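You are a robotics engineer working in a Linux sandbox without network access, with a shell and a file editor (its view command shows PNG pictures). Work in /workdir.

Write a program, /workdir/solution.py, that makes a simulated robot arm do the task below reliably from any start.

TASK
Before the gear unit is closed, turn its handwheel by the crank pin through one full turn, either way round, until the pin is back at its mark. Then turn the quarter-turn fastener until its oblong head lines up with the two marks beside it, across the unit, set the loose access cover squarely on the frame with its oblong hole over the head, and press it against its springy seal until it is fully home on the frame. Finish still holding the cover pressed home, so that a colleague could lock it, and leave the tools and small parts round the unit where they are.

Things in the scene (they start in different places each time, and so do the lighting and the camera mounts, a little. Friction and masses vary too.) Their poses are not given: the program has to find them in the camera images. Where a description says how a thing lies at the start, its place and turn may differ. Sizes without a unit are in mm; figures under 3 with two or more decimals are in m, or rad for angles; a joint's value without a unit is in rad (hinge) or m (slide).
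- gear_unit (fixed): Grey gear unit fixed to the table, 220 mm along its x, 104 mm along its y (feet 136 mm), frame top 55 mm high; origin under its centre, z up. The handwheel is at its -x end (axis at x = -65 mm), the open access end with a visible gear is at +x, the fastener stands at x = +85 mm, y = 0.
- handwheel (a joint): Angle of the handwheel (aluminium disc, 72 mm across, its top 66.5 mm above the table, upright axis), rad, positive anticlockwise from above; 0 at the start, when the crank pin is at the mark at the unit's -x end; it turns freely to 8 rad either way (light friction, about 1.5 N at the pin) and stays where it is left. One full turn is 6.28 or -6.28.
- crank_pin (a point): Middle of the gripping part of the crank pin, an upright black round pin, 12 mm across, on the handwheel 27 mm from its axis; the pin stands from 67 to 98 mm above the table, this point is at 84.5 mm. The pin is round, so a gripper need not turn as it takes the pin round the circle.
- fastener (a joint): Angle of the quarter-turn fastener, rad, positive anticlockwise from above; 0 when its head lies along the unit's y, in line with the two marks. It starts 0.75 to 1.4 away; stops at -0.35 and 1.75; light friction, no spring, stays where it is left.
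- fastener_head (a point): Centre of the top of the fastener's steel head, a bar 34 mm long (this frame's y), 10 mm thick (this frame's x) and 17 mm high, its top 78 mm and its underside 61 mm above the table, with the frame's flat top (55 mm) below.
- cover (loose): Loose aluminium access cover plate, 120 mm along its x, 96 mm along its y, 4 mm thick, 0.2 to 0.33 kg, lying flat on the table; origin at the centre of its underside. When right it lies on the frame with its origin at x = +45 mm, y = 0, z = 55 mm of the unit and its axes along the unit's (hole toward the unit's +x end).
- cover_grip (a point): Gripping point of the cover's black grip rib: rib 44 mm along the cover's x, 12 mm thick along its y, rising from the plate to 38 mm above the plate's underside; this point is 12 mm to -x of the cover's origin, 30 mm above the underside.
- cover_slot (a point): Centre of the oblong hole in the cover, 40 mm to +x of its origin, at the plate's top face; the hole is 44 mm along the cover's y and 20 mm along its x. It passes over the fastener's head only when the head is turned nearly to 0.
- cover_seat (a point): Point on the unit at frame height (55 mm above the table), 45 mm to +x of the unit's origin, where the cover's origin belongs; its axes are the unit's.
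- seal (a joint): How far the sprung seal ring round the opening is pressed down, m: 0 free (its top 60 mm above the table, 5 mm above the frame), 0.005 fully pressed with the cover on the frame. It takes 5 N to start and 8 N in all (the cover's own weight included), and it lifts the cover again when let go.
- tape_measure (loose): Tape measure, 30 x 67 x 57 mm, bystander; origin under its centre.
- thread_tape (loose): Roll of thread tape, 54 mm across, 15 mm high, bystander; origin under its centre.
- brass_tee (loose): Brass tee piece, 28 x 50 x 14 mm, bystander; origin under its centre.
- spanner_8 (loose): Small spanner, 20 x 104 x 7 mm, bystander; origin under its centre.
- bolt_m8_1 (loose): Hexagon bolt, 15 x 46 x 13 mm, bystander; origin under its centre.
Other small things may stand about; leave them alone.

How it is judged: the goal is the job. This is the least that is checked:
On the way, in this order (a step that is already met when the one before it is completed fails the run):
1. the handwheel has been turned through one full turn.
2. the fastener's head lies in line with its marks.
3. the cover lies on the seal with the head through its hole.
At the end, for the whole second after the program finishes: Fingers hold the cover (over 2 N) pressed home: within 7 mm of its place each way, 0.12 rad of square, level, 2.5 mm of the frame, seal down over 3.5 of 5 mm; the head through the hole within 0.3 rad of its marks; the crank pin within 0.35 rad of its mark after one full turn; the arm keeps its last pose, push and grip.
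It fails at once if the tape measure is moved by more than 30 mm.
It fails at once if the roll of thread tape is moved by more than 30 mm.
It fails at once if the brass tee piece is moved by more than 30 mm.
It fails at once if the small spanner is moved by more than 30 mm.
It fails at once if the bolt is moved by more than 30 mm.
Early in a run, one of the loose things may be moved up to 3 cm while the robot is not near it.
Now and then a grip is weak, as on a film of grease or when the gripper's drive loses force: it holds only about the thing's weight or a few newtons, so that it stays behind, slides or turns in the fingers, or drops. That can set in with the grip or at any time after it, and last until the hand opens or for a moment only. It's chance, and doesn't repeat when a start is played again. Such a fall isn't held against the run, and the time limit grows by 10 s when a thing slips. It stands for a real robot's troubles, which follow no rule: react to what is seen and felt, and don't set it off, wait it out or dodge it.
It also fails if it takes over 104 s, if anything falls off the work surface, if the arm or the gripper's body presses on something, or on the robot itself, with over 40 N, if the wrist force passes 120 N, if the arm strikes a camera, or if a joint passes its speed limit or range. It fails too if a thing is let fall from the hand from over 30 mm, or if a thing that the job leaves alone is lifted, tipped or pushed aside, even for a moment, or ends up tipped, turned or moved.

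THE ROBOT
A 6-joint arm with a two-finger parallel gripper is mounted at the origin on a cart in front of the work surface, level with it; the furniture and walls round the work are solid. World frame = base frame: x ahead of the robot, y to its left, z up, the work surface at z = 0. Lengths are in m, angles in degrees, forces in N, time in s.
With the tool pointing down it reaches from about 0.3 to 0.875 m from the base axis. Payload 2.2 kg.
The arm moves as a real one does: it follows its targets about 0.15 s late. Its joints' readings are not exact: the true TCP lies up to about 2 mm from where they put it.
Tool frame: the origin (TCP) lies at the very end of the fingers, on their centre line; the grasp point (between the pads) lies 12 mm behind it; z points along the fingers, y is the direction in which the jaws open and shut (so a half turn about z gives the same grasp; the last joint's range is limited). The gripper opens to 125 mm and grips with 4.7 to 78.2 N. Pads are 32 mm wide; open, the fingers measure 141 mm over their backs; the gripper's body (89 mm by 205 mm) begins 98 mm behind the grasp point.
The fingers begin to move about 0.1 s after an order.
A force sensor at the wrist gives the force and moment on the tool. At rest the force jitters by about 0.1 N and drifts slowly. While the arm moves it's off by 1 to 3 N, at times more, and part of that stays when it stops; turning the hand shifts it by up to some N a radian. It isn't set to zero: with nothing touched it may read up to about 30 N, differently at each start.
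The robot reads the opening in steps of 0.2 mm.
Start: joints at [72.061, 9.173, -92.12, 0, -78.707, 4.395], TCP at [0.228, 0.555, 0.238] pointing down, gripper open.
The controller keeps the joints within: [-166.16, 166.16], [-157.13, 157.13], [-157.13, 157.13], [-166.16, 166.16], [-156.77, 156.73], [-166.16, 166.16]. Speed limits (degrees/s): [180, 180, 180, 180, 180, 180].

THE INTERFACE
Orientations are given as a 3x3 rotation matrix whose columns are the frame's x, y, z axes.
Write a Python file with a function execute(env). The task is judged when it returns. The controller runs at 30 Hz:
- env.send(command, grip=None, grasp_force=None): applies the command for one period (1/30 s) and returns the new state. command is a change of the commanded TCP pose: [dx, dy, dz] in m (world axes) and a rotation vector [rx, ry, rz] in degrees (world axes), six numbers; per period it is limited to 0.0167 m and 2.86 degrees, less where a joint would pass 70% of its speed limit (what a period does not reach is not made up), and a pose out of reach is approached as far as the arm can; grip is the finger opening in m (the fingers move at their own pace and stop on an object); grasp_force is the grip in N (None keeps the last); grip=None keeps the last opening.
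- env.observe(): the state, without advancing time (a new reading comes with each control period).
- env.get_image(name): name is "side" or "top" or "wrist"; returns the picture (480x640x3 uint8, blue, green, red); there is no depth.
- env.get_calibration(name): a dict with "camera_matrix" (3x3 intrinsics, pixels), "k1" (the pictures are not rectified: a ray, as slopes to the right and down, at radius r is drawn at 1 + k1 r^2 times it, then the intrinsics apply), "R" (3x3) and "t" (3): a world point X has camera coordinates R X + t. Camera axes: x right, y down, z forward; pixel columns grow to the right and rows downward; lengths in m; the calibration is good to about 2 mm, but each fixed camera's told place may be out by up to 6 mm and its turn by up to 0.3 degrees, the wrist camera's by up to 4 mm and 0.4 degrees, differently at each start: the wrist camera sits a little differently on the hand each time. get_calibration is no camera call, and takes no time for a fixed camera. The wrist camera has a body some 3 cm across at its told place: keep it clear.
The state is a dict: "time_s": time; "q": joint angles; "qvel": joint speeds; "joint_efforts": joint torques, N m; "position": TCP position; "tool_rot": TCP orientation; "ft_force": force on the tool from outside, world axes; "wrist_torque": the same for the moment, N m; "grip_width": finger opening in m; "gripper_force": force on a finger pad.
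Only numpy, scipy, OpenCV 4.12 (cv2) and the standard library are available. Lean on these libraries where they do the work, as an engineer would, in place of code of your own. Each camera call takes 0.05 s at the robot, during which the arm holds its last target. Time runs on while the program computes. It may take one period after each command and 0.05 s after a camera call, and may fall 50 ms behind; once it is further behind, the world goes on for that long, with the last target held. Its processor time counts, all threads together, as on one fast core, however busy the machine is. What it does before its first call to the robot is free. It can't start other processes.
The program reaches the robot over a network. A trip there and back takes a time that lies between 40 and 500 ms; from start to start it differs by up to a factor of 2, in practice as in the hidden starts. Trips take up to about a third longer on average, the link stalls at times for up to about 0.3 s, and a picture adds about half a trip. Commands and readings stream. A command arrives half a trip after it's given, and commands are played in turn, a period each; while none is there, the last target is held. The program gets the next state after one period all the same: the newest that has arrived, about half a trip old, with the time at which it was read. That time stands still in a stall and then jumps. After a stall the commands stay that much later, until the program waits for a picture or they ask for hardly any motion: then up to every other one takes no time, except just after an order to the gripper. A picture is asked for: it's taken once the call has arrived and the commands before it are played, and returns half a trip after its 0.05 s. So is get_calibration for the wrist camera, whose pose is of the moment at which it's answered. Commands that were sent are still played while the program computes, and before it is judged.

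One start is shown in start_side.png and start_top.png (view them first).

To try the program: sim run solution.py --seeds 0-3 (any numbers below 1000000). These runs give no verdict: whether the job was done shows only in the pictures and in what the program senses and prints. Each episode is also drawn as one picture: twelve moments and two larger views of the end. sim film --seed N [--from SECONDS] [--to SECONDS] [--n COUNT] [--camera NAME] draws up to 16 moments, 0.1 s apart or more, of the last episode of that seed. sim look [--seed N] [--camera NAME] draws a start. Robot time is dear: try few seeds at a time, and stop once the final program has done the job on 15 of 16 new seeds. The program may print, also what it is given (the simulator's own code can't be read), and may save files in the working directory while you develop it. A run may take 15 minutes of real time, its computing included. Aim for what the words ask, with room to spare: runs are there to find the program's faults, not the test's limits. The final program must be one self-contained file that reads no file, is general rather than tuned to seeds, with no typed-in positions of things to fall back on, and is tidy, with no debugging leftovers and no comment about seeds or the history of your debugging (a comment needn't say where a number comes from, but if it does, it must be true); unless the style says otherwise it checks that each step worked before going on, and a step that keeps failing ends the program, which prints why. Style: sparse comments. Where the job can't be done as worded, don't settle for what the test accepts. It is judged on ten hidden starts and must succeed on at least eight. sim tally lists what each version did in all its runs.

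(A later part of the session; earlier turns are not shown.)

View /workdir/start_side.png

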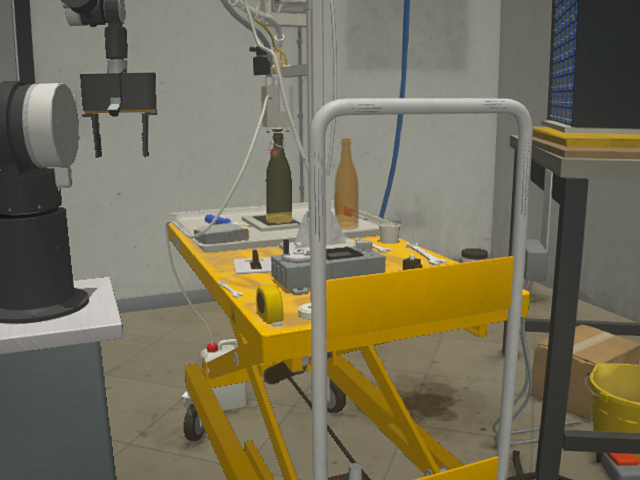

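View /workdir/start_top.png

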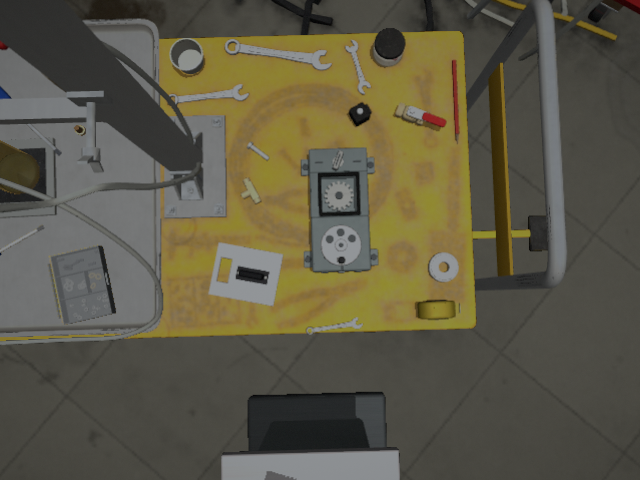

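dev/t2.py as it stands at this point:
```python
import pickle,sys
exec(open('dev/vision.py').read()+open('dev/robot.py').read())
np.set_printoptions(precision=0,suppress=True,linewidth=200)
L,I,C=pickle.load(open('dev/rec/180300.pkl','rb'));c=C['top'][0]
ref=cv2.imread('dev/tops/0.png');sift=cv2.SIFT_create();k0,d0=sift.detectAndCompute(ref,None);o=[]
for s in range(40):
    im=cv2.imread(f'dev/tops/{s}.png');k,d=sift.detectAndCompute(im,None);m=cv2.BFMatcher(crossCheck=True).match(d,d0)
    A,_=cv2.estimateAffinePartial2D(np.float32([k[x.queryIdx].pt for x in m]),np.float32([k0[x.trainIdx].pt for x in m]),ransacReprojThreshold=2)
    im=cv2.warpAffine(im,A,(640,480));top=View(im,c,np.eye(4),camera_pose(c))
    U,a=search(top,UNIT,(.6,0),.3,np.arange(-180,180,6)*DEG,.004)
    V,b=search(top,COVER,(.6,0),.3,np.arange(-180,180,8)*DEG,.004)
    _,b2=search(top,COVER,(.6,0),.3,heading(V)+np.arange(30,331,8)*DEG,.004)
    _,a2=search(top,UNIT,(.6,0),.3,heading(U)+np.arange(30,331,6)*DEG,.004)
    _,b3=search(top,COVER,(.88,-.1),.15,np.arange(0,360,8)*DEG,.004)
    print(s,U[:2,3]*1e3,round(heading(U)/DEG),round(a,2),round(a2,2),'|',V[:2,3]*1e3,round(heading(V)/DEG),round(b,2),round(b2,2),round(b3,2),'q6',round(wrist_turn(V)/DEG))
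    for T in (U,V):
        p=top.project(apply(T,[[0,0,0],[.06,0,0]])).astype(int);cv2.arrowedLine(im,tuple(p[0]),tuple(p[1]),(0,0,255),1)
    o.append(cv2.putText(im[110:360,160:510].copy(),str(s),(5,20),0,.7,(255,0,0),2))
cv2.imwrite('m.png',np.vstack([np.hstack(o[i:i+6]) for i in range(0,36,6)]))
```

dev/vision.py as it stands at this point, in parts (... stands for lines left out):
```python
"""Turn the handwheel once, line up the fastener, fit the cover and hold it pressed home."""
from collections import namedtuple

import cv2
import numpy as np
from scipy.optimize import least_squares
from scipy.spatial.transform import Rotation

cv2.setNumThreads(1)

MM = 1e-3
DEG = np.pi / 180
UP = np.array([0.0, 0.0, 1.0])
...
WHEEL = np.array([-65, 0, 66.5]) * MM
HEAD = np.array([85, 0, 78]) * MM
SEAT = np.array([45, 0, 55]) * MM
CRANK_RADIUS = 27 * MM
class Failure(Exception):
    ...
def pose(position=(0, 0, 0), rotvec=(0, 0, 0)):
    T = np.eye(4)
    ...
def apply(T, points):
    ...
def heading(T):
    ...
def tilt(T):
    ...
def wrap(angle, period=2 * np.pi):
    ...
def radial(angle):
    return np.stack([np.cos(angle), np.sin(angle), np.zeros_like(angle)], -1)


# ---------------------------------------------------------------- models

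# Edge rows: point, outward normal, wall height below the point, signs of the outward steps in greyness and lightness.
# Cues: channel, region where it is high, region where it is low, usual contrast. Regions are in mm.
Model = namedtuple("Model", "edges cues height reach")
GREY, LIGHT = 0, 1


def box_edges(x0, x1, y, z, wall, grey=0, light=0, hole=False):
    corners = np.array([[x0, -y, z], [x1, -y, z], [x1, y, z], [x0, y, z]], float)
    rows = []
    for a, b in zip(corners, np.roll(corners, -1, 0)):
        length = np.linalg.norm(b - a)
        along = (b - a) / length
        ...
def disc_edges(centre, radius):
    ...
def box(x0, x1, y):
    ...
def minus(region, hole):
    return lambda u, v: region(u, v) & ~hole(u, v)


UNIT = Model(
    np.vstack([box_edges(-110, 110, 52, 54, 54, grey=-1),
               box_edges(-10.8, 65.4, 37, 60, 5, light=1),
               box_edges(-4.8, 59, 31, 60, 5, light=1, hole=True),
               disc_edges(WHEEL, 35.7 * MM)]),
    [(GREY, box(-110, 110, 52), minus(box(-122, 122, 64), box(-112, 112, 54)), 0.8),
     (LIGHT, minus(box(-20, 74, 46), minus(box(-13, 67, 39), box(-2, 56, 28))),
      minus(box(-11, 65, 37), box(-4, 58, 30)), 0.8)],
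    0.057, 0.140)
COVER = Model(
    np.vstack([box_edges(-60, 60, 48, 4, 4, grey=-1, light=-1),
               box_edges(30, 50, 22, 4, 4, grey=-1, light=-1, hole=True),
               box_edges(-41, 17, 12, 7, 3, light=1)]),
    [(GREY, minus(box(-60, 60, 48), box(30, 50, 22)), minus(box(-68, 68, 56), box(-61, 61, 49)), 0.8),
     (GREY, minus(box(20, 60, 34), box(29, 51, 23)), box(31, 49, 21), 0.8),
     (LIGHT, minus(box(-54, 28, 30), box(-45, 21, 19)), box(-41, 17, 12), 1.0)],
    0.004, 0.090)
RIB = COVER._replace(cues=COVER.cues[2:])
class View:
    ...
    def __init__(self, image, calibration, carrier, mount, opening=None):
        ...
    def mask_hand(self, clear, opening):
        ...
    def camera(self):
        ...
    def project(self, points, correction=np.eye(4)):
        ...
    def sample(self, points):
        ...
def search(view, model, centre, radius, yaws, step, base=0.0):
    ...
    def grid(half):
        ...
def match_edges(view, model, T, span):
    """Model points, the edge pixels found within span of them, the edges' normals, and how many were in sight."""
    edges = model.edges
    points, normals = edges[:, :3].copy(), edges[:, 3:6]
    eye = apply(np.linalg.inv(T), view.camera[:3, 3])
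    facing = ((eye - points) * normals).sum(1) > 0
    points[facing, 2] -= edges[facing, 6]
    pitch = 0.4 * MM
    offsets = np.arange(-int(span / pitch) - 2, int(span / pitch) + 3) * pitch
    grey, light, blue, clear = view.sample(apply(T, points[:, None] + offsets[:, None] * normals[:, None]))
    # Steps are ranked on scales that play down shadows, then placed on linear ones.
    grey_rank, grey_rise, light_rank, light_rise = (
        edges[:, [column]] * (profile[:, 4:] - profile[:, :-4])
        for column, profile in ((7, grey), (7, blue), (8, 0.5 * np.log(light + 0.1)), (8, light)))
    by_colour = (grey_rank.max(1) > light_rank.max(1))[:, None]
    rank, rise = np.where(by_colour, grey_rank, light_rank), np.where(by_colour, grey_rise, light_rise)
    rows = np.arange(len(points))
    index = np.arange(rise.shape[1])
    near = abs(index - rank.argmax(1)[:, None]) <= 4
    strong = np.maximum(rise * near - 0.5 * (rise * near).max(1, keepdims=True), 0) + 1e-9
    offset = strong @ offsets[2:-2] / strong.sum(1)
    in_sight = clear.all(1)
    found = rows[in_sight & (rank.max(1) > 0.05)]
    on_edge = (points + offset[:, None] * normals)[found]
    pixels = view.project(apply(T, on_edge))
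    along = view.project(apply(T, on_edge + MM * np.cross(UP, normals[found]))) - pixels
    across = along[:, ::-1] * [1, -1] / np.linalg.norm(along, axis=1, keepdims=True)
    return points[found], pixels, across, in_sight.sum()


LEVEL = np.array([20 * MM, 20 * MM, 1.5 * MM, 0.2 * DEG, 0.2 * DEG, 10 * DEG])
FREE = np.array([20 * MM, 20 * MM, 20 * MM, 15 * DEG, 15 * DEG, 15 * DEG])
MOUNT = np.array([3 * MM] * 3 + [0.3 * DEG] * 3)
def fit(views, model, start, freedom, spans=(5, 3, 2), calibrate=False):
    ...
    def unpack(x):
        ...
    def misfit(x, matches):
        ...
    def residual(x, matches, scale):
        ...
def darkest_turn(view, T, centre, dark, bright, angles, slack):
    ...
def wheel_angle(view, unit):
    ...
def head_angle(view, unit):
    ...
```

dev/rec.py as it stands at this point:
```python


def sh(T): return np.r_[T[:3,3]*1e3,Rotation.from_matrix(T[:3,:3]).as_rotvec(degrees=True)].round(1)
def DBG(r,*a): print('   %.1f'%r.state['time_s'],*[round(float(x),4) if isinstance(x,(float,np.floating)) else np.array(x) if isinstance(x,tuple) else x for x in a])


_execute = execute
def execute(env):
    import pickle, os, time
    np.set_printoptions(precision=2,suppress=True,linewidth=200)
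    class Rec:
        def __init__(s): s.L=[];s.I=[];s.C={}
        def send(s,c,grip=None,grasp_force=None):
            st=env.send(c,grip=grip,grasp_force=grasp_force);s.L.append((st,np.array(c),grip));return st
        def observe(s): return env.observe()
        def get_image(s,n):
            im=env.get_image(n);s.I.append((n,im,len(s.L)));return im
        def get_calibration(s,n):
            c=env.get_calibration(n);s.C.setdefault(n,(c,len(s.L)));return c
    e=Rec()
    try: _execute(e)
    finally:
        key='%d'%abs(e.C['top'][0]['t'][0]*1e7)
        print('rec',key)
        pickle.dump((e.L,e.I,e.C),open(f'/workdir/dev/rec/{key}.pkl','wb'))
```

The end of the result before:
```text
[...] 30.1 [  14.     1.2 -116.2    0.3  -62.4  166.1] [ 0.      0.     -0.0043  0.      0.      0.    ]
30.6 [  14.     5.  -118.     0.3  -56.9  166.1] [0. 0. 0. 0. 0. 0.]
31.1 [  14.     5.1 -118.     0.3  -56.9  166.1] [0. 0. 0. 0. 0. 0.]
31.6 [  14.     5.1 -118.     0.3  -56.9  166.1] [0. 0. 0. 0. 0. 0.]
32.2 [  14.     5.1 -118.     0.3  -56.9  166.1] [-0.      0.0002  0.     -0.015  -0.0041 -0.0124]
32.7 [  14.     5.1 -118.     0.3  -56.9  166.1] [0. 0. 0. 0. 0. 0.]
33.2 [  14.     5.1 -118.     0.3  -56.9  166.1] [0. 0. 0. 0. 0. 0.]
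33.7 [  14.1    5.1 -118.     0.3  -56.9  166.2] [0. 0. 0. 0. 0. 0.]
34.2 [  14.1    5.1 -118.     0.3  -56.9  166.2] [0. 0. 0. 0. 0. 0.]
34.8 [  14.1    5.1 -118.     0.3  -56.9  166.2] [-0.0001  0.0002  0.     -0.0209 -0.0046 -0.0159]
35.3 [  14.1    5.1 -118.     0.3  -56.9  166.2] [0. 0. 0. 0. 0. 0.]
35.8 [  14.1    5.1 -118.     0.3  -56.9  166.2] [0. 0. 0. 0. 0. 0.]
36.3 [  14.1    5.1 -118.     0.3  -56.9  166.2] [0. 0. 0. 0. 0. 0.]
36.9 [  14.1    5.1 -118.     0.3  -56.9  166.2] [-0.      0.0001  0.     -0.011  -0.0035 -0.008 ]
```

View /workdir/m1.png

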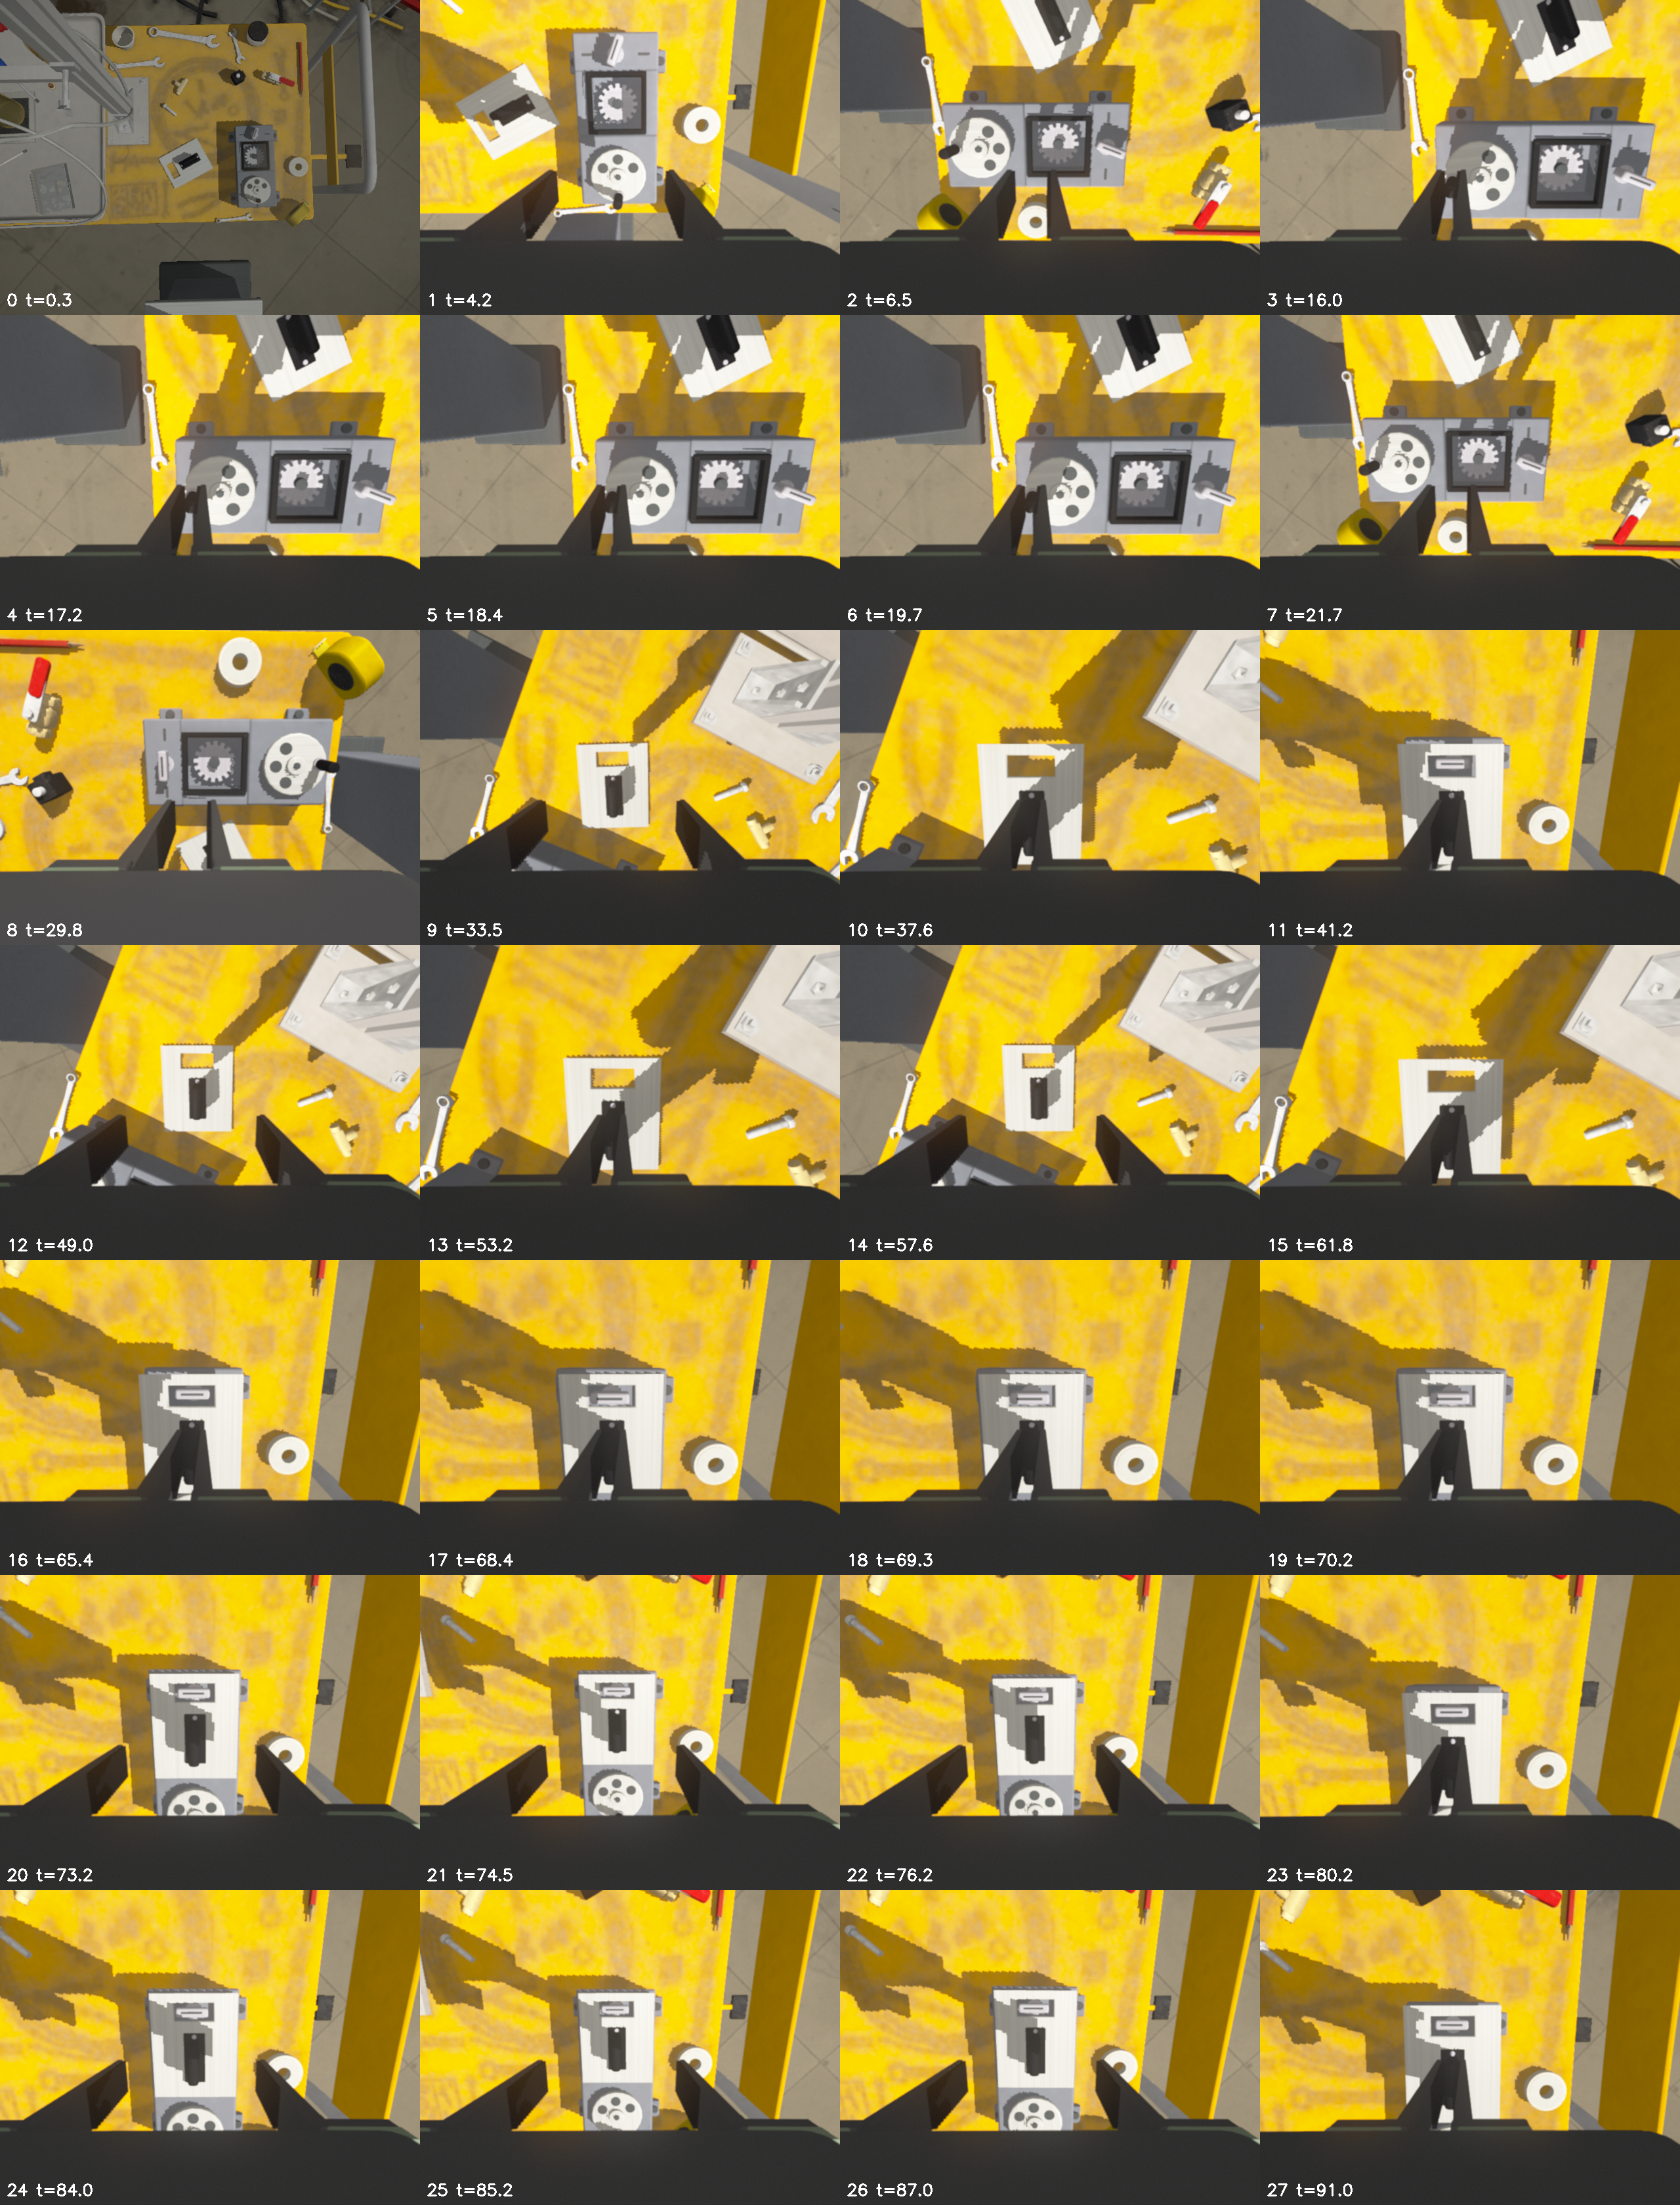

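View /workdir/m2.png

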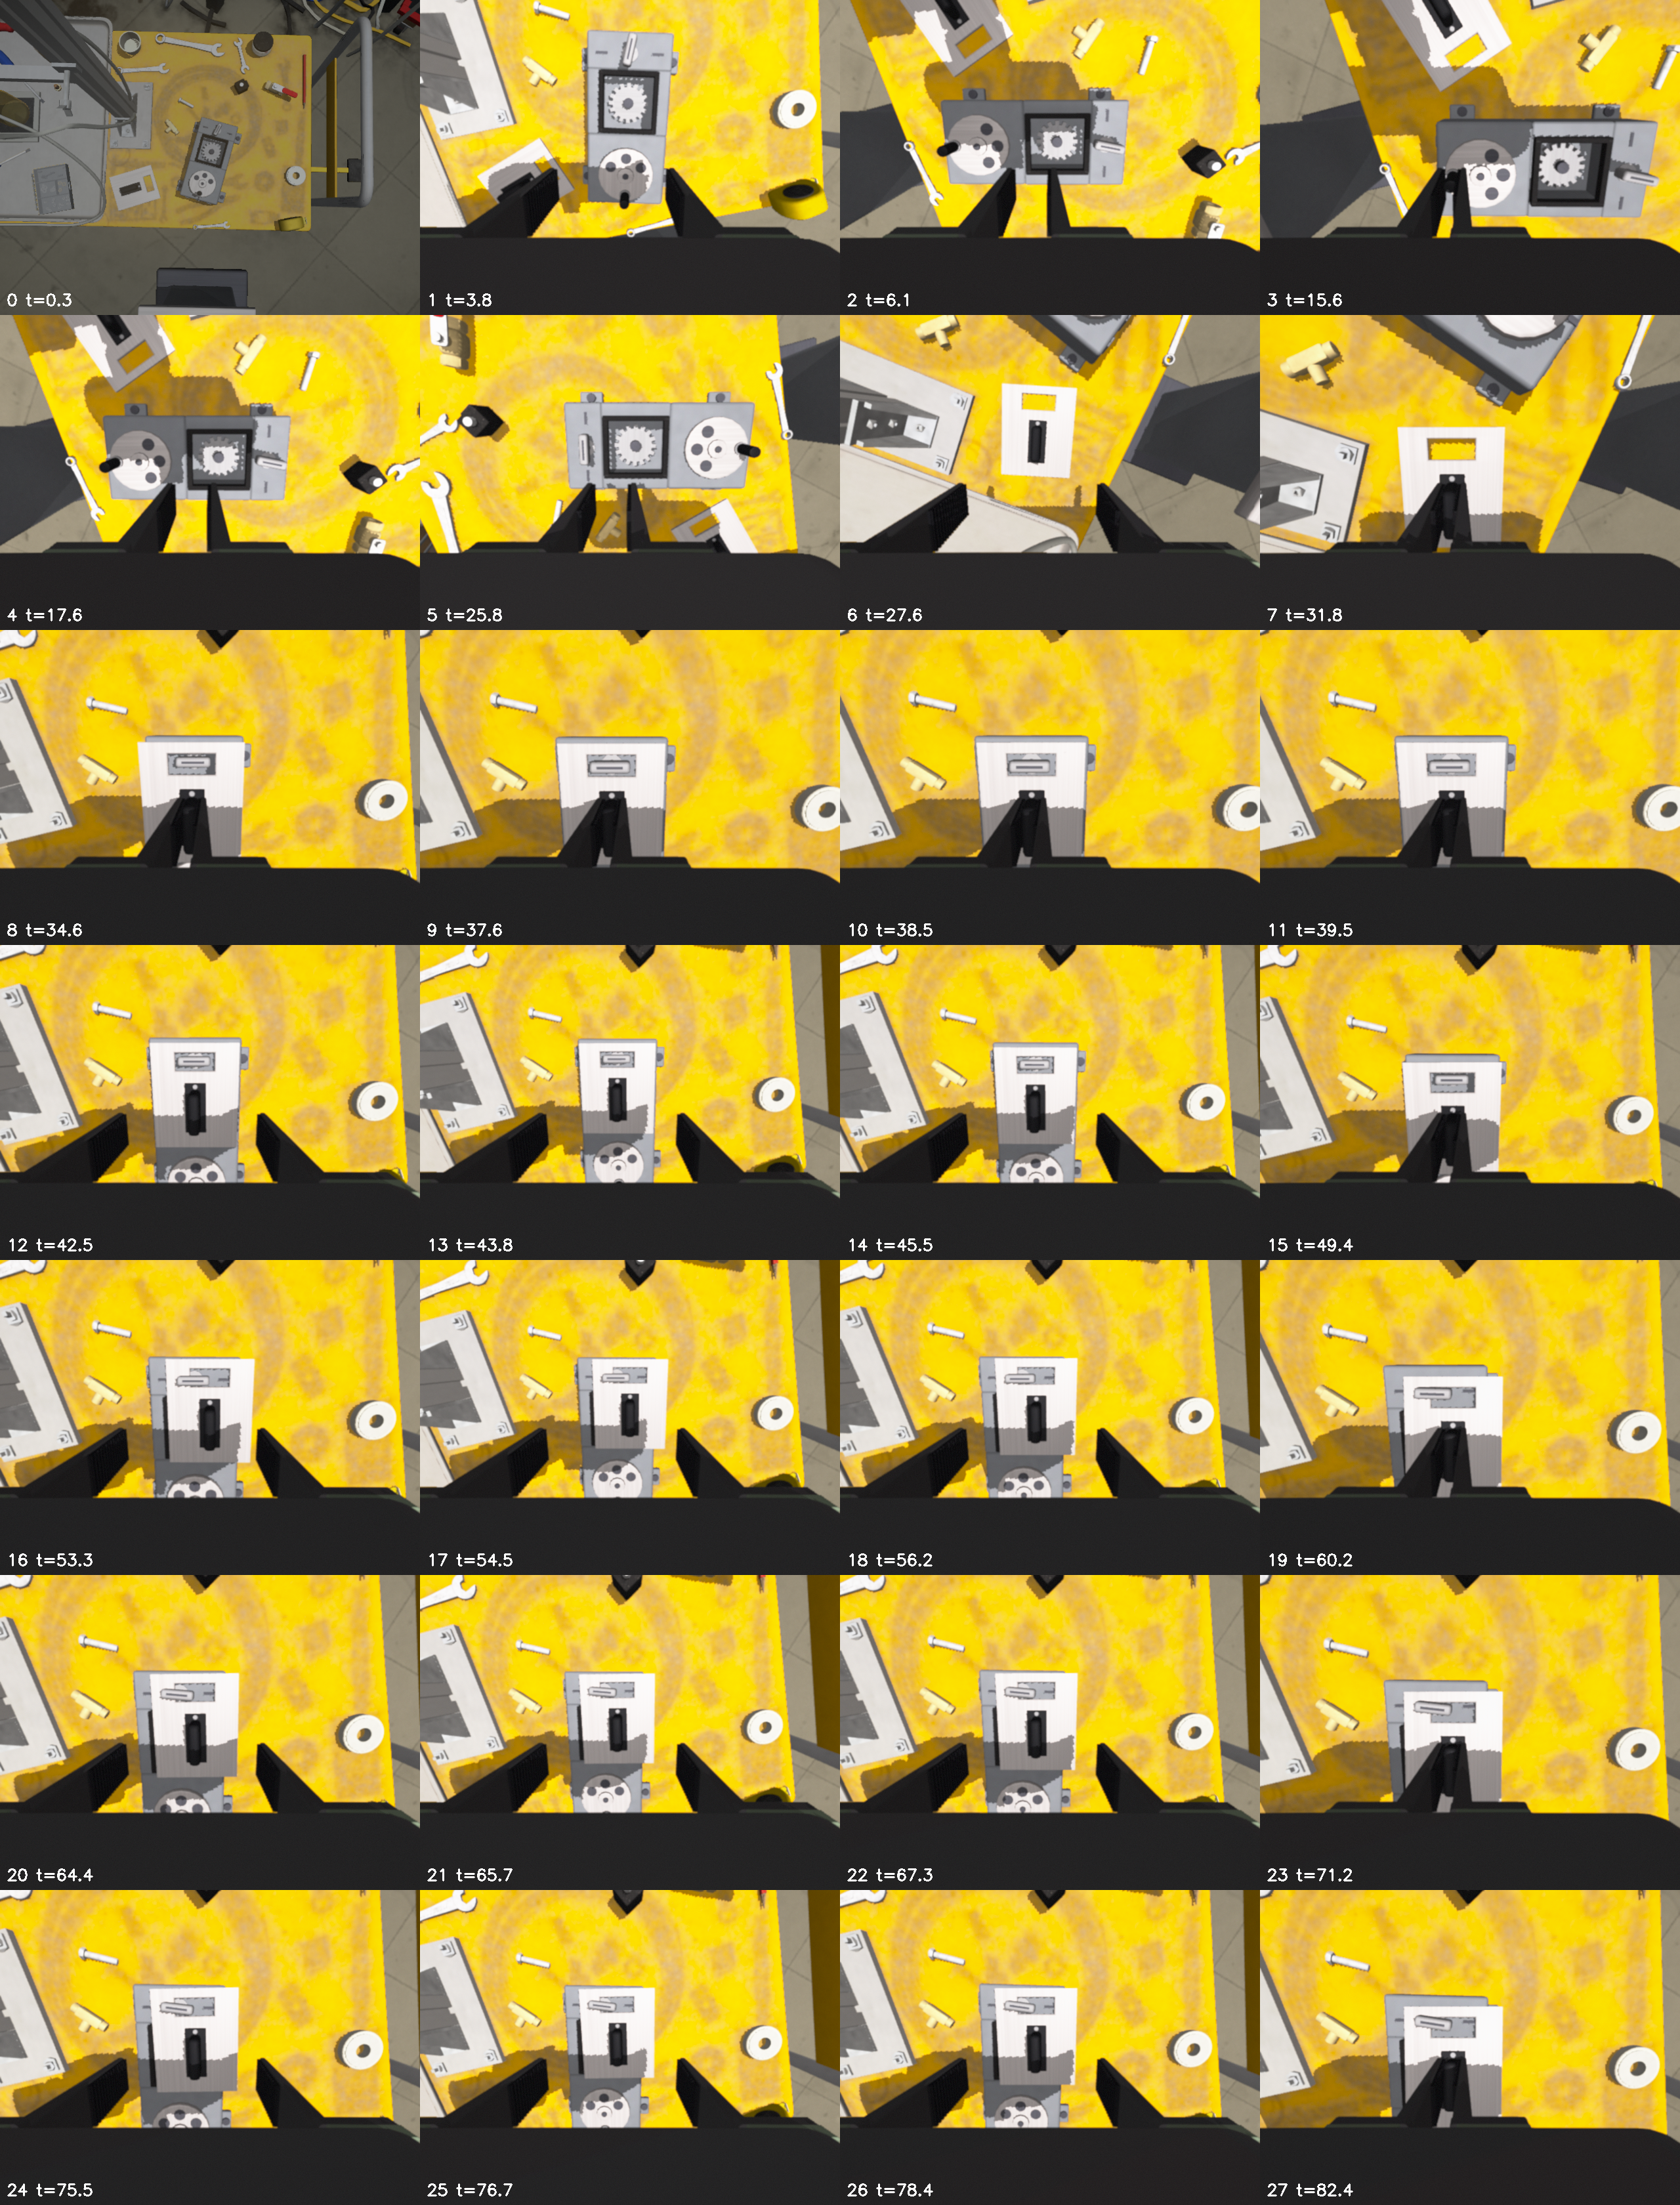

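```bash
cd /workdir; python3 - <<'E'
s=open('dev/vision.py').read()
s=s.replace('''box_edges(-60, 60, 48, 4, 4, grey=-1, light=-1),
               box_edges(30, 50, 22, 4, 4, grey=-1, light=-1, hole=True),''','''box_edges(-60.7, 60.7, 48.7, 4, 4, grey=-1, light=-1),
               box_edges(30.2, 49.8, 21.8, 4, 4, grey=-1, light=-1, hole=True),''')
s=s.replace('"edges cues height reach")','"edges cues height reach plain")').replace("0.057, 0.140)","0.057, 0.140, plain=False)").replace("0.004, 0.090)","0.004, 0.090, plain=True)")
a=s.index("    by_colour = (grey_rank");b=s.index("    on_edge =")
s=s[:a]+'''    rank = np.maximum(grey_rank, light_rank)
    if model.plain:
        # Going outward over a plain face, the first clear step is its own edge; later ones lie behind it.
        first = ((rank > CLEAR_STEP) & (rank >= maximum_filter1d(rank, 5))).argmax(1)
    else:
        first = rank.argmax(1)
    at = np.arange(len(points)), first
    rise = np.where((grey_rank[at] > light_rank[at])[:, None], grey_rise, light_rise)
    rise = rise * (abs(np.arange(rise.shape[1]) - first[:, None]) <= 4)
    weight = np.maximum(rise - 0.5 * rise.max(1, keepdims=True), 0) + 1e-9
    offset = weight @ offsets[2:-2] / weight.sum(1)
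    in_sight = clear.all(1)
    found = in_sight & (rank[at] > CLEAR_STEP)
'''+s[b:]
s=s.replace("GREY, LIGHT = 0, 1\n","GREY, LIGHT = 0, 1\nCLEAR_STEP = 0.05\n").replace("from scipy.optimize","from scipy.ndimage import maximum_filter1d\nfrom scipy.optimize")
open('dev/vision.py','w').write(s)
E
cat > dev/rp.py <<'E'
import pickle,sys,time
exec(open('dev/vision.py').read()+open('dev/robot.py').read()+open('dev/job.py').read()+open('dev/rec.py').read().split('_execute =')[0])
np.set_printoptions(precision=1,suppress=True,linewidth=200)
def load(key):
    L,I,C=pickle.load(open(f'dev/rec/{key}.pkl','rb'))
    def hand(i):
        s=L[min(i,len(L)-1)][0];T=pose(s['position']);T[:3,:3]=s['tool_rot'];return T
    c,i=C['wrist'];mount=np.linalg.inv(hand(i))@camera_pose(c)
    V=[View(im,c,hand(i),mount,L[min(i,len(L)-1)][0]['grip_width']) if n=='wrist' else View(im,C['top'][0],np.eye(4),camera_pose(C['top'][0])) for n,im,i in I]
    U,_=search(V[0],UNIT,(.6,0),.3,np.arange(-180,180,6)*DEG,.004)
    U,_=search(V[1],UNIT,U[:2,3],.03,heading(U)+np.arange(-10,11,2)*DEG,.002)
    U=levelled(fit([V[1]],UNIT,U,LEVEL)[0]);U,g,cor=fit(V[1:3],UNIT,U,LEVEL,(10,6,3,2),True)
    for v,i in zip(V[1:],I[1:]): v.mount=mount@cor;v.im=i[1]
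    return V,levelled(U)
def draw(v,m,T):
    im=cv2.resize(v.im,None,fx=2,fy=2,interpolation=cv2.INTER_CUBIC)
    p,px,a,n=match_edges(v,m,T,.003)
    for q in v.project(apply(T,m.edges[:,:3])):cv2.circle(im,tuple(np.round(q*2+.5).astype(int)),1,(0,0,255),-1)
    for q in px:cv2.circle(im,tuple(np.round(q*2+.5).astype(int)),1,(0,160,0),-1)
    return im[200:740,330:900]
E
cat > dev/t3.py <<'E'
exec(open('dev/rp.py').read())
SL=np.array([15*MM,1*MM,15*MM,.3*DEG,15*DEG,.5*DEG])
o=[]
for key,tab,hand,home,fall in ((411477,[9,12],[10,11,13,15,16],[19],[(21,22),(25,26)]),(511602,[6],[7,8,19],[9,11],[(13,14),(17,18)]),(346456,[6],[7,8],[10],[(12,13),(16,17),(20,21)]),(180300,[5],[6,7,8],[9],[])):
    V,U=load(key);seat=U@pose(SEAT);print(key,sh(U))
    C,_=search(V[0],COVER,(.6,0),.3,np.arange(-180,180,8)*DEG,.004)
    for i in tab: cover_on_table(V[i],C,.05,np.arange(-20,21,4))
    for i in hand:
        e=V[i].carrier@np.linalg.inv(BY_SIDES.hand);T,a,_=fit([V[i]],COVER,e,SL,(5,3,2));print(' hand',i,sh(np.linalg.inv(e)@T),round(a,2))
    for i in home:
        for fr in (FREE,LEVEL*[1,1,.3,1,1,1]):
            T,a,_=fit([V[i]],COVER,seat,fr,(4,3,2));print(' home',i,sh(np.linalg.inv(seat)@T),round(a,2))
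        o.append(draw(V[i],COVER,T))
    for i,j in fall:
        t=time.process_time();T=fallen_cover(V[i],seat);T2,a,_=fit([V[i],V[j]],COVER,T,FREE,(8,5,3,2));print(' fall',i,sh(np.linalg.inv(seat)@T),sh(np.linalg.inv(seat)@T2),round(a,2),time.process_time()-t)
        o.append(draw(V[j],COVER,T2))
cv2.imwrite('m.png',np.vstack([np.hstack(o[i:i+4]) for i in range(0,12,4)]))
E
python3 dev/t3.py
```

View /workdir/m.png

```text
411477 [ 510.  -148.1    0.     0.     0.     0.8]
   table [523.4  17.4   3.1   0.1   0.  117.5] 0.7765752077102661 0.9829545454545454 [523.5  17.5   3.7   0.7  -0.  117.5]
   table [523.9  17.8   2.5   0.    0.  117.5] 0.7766398787498474 0.9943181818181818 [523.9  17.8   2.9   0.5   0.2 117.5]
 hand 10 [-0.2 -0.1  0.4  0.   1.5  0. ] 1.0
 hand 11 [-0.5 -0.1  0.1 -0.   1.2 -0. ] 0.84
 hand 13 [  0.3  -0.2 -18.9   0.    0.9   0.1] 0.98
 hand 15 [-0.6 -0.  -2.7  0.   1.4 -0.1] 1.0
 hand 16 [-0.8 -0.1 -2.9 -0.   1.4 -0.1] 0.93
 home 19 [-0.4 -0.5 -1.   1.8 -0.3  0. ] 0.69
 home 19 [-0.4 -0.3 -0.2 -0.   0.   0.1] 0.7
 fall 21 [-0.1 -0.2  9.7  2.2 -3.1 -0.5] [-0.2 -0.1  8.9  1.8 -2.5 -0.4] 0.8 0.4473233750000001
 fall 25 [-0.4 -1.6  6.9 -0.5 -0.7  0. ] [-0.4 -1.7  6.6 -0.5 -0.6  0. ] 0.92 0.41394509700000004
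511602 [546.3 -23.4   0.    0.    0.  -14.1]
   table [485.8 156.4   0.9   0.1   0.  -71.5] 0.8371645212173462 1.0 [485.8 156.4   0.8   1.   -0.  -71.5]
 hand 7 [-0.1 -0.   0.6  0.   0.4  0.1] 1.0
 hand 8 [-0.5  0.1  0.5  0.   0.4 -0. ] 0.85
 hand 19 [-5.  -0.4 -5.8 -0.   9.3 -0. ] 0.84
 home 9 [-1.2  0.4  5.5 -1.  -1.1  0.1] 0.7
 home 9 [-1.5  1.4  1.   0.  -0.1 -0. ] 0.57
 home 11 [-1.1  0.6  3.4  1.5 -1.9 -0.2] 0.75
 home 11 [-1.3  0.9  1.5  0.1 -0.1 -0. ] 0.64
 fall 13 [-1.4  0.2  9.9  1.6 -3.8 -0.4] [-1.6  0.1  9.   1.3 -3.4 -0.3] 0.76 0.45557655499999994
 fall 17 [  2.8 -17.5   4.   -0.9   2.   -0.1] [  2.6 -17.6   3.7  -0.5   1.4  -0. ] 0.77 0.4119664850000002
346456 [ 578.1 -142.5    0.     0.     0.     5.5]
   table [424.  44.   0.   0.   0.  88.] 0.0007114632753655314 0.0 [424.  44.   0.   0.   0.  88.]
 hand 7 [ 5.5 -0.7 -2.4  0.  -0.6 -1.4] 0.39
 hand 8 [ 0.3 -0.1  0.3  0.   1.5  0.1] 1.0
 home 10 [-0.5 -1.5  8.4  5.9 12.2  0.3] 0.72
 home 10 [-1.1 -0.   0.   0.   0.  -0.1] 0.62
 fall 12 [-0.3 -0.2  6.3  1.7 -1.7 -0.1] [-0.3 -0.1  6.4  1.9 -1.6 -0.2] 0.74 0.49509930099999977
 fall 16 [-0.3 -1.8  8.8  0.5 -3.7  0.5] [-0.2 -1.8  9.5  0.4 -4.3  0.5] 0.73 0.4494928979999999
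 fall 20 [-0.8 -2.   5.3 -0.2 -0.6  0.2] [-0.7 -2.1  6.  -0.1 -1.3  0.3] 0.76 0.4595144109999998
180300 [ 568.6 -179.1    0.     0.     0.   -16.6]
   table [455.8  59.8   0.9   0.    0.   89. ] 0.8426427841186523 1.0 [455.8  59.7   0.9   0.6   0.6  89. ]
 hand 6 [ 0.  -0.5 -2.6  0.   0.8  0.1] 1.0
 hand 7 [ 0.  -0.5 -3.2  0.1 -0.6  0.1] 1.0
 hand 8 [-0.2 -0.5 -2.5 -0.   2.   0.2] 0.86
 home 9 [ 0.9 -2.1  8.7  6.6  5.1  0.9] 0.7
 home 9 [ 0.2 -1.   0.4  0.  -0.   0.3] 0.59
```

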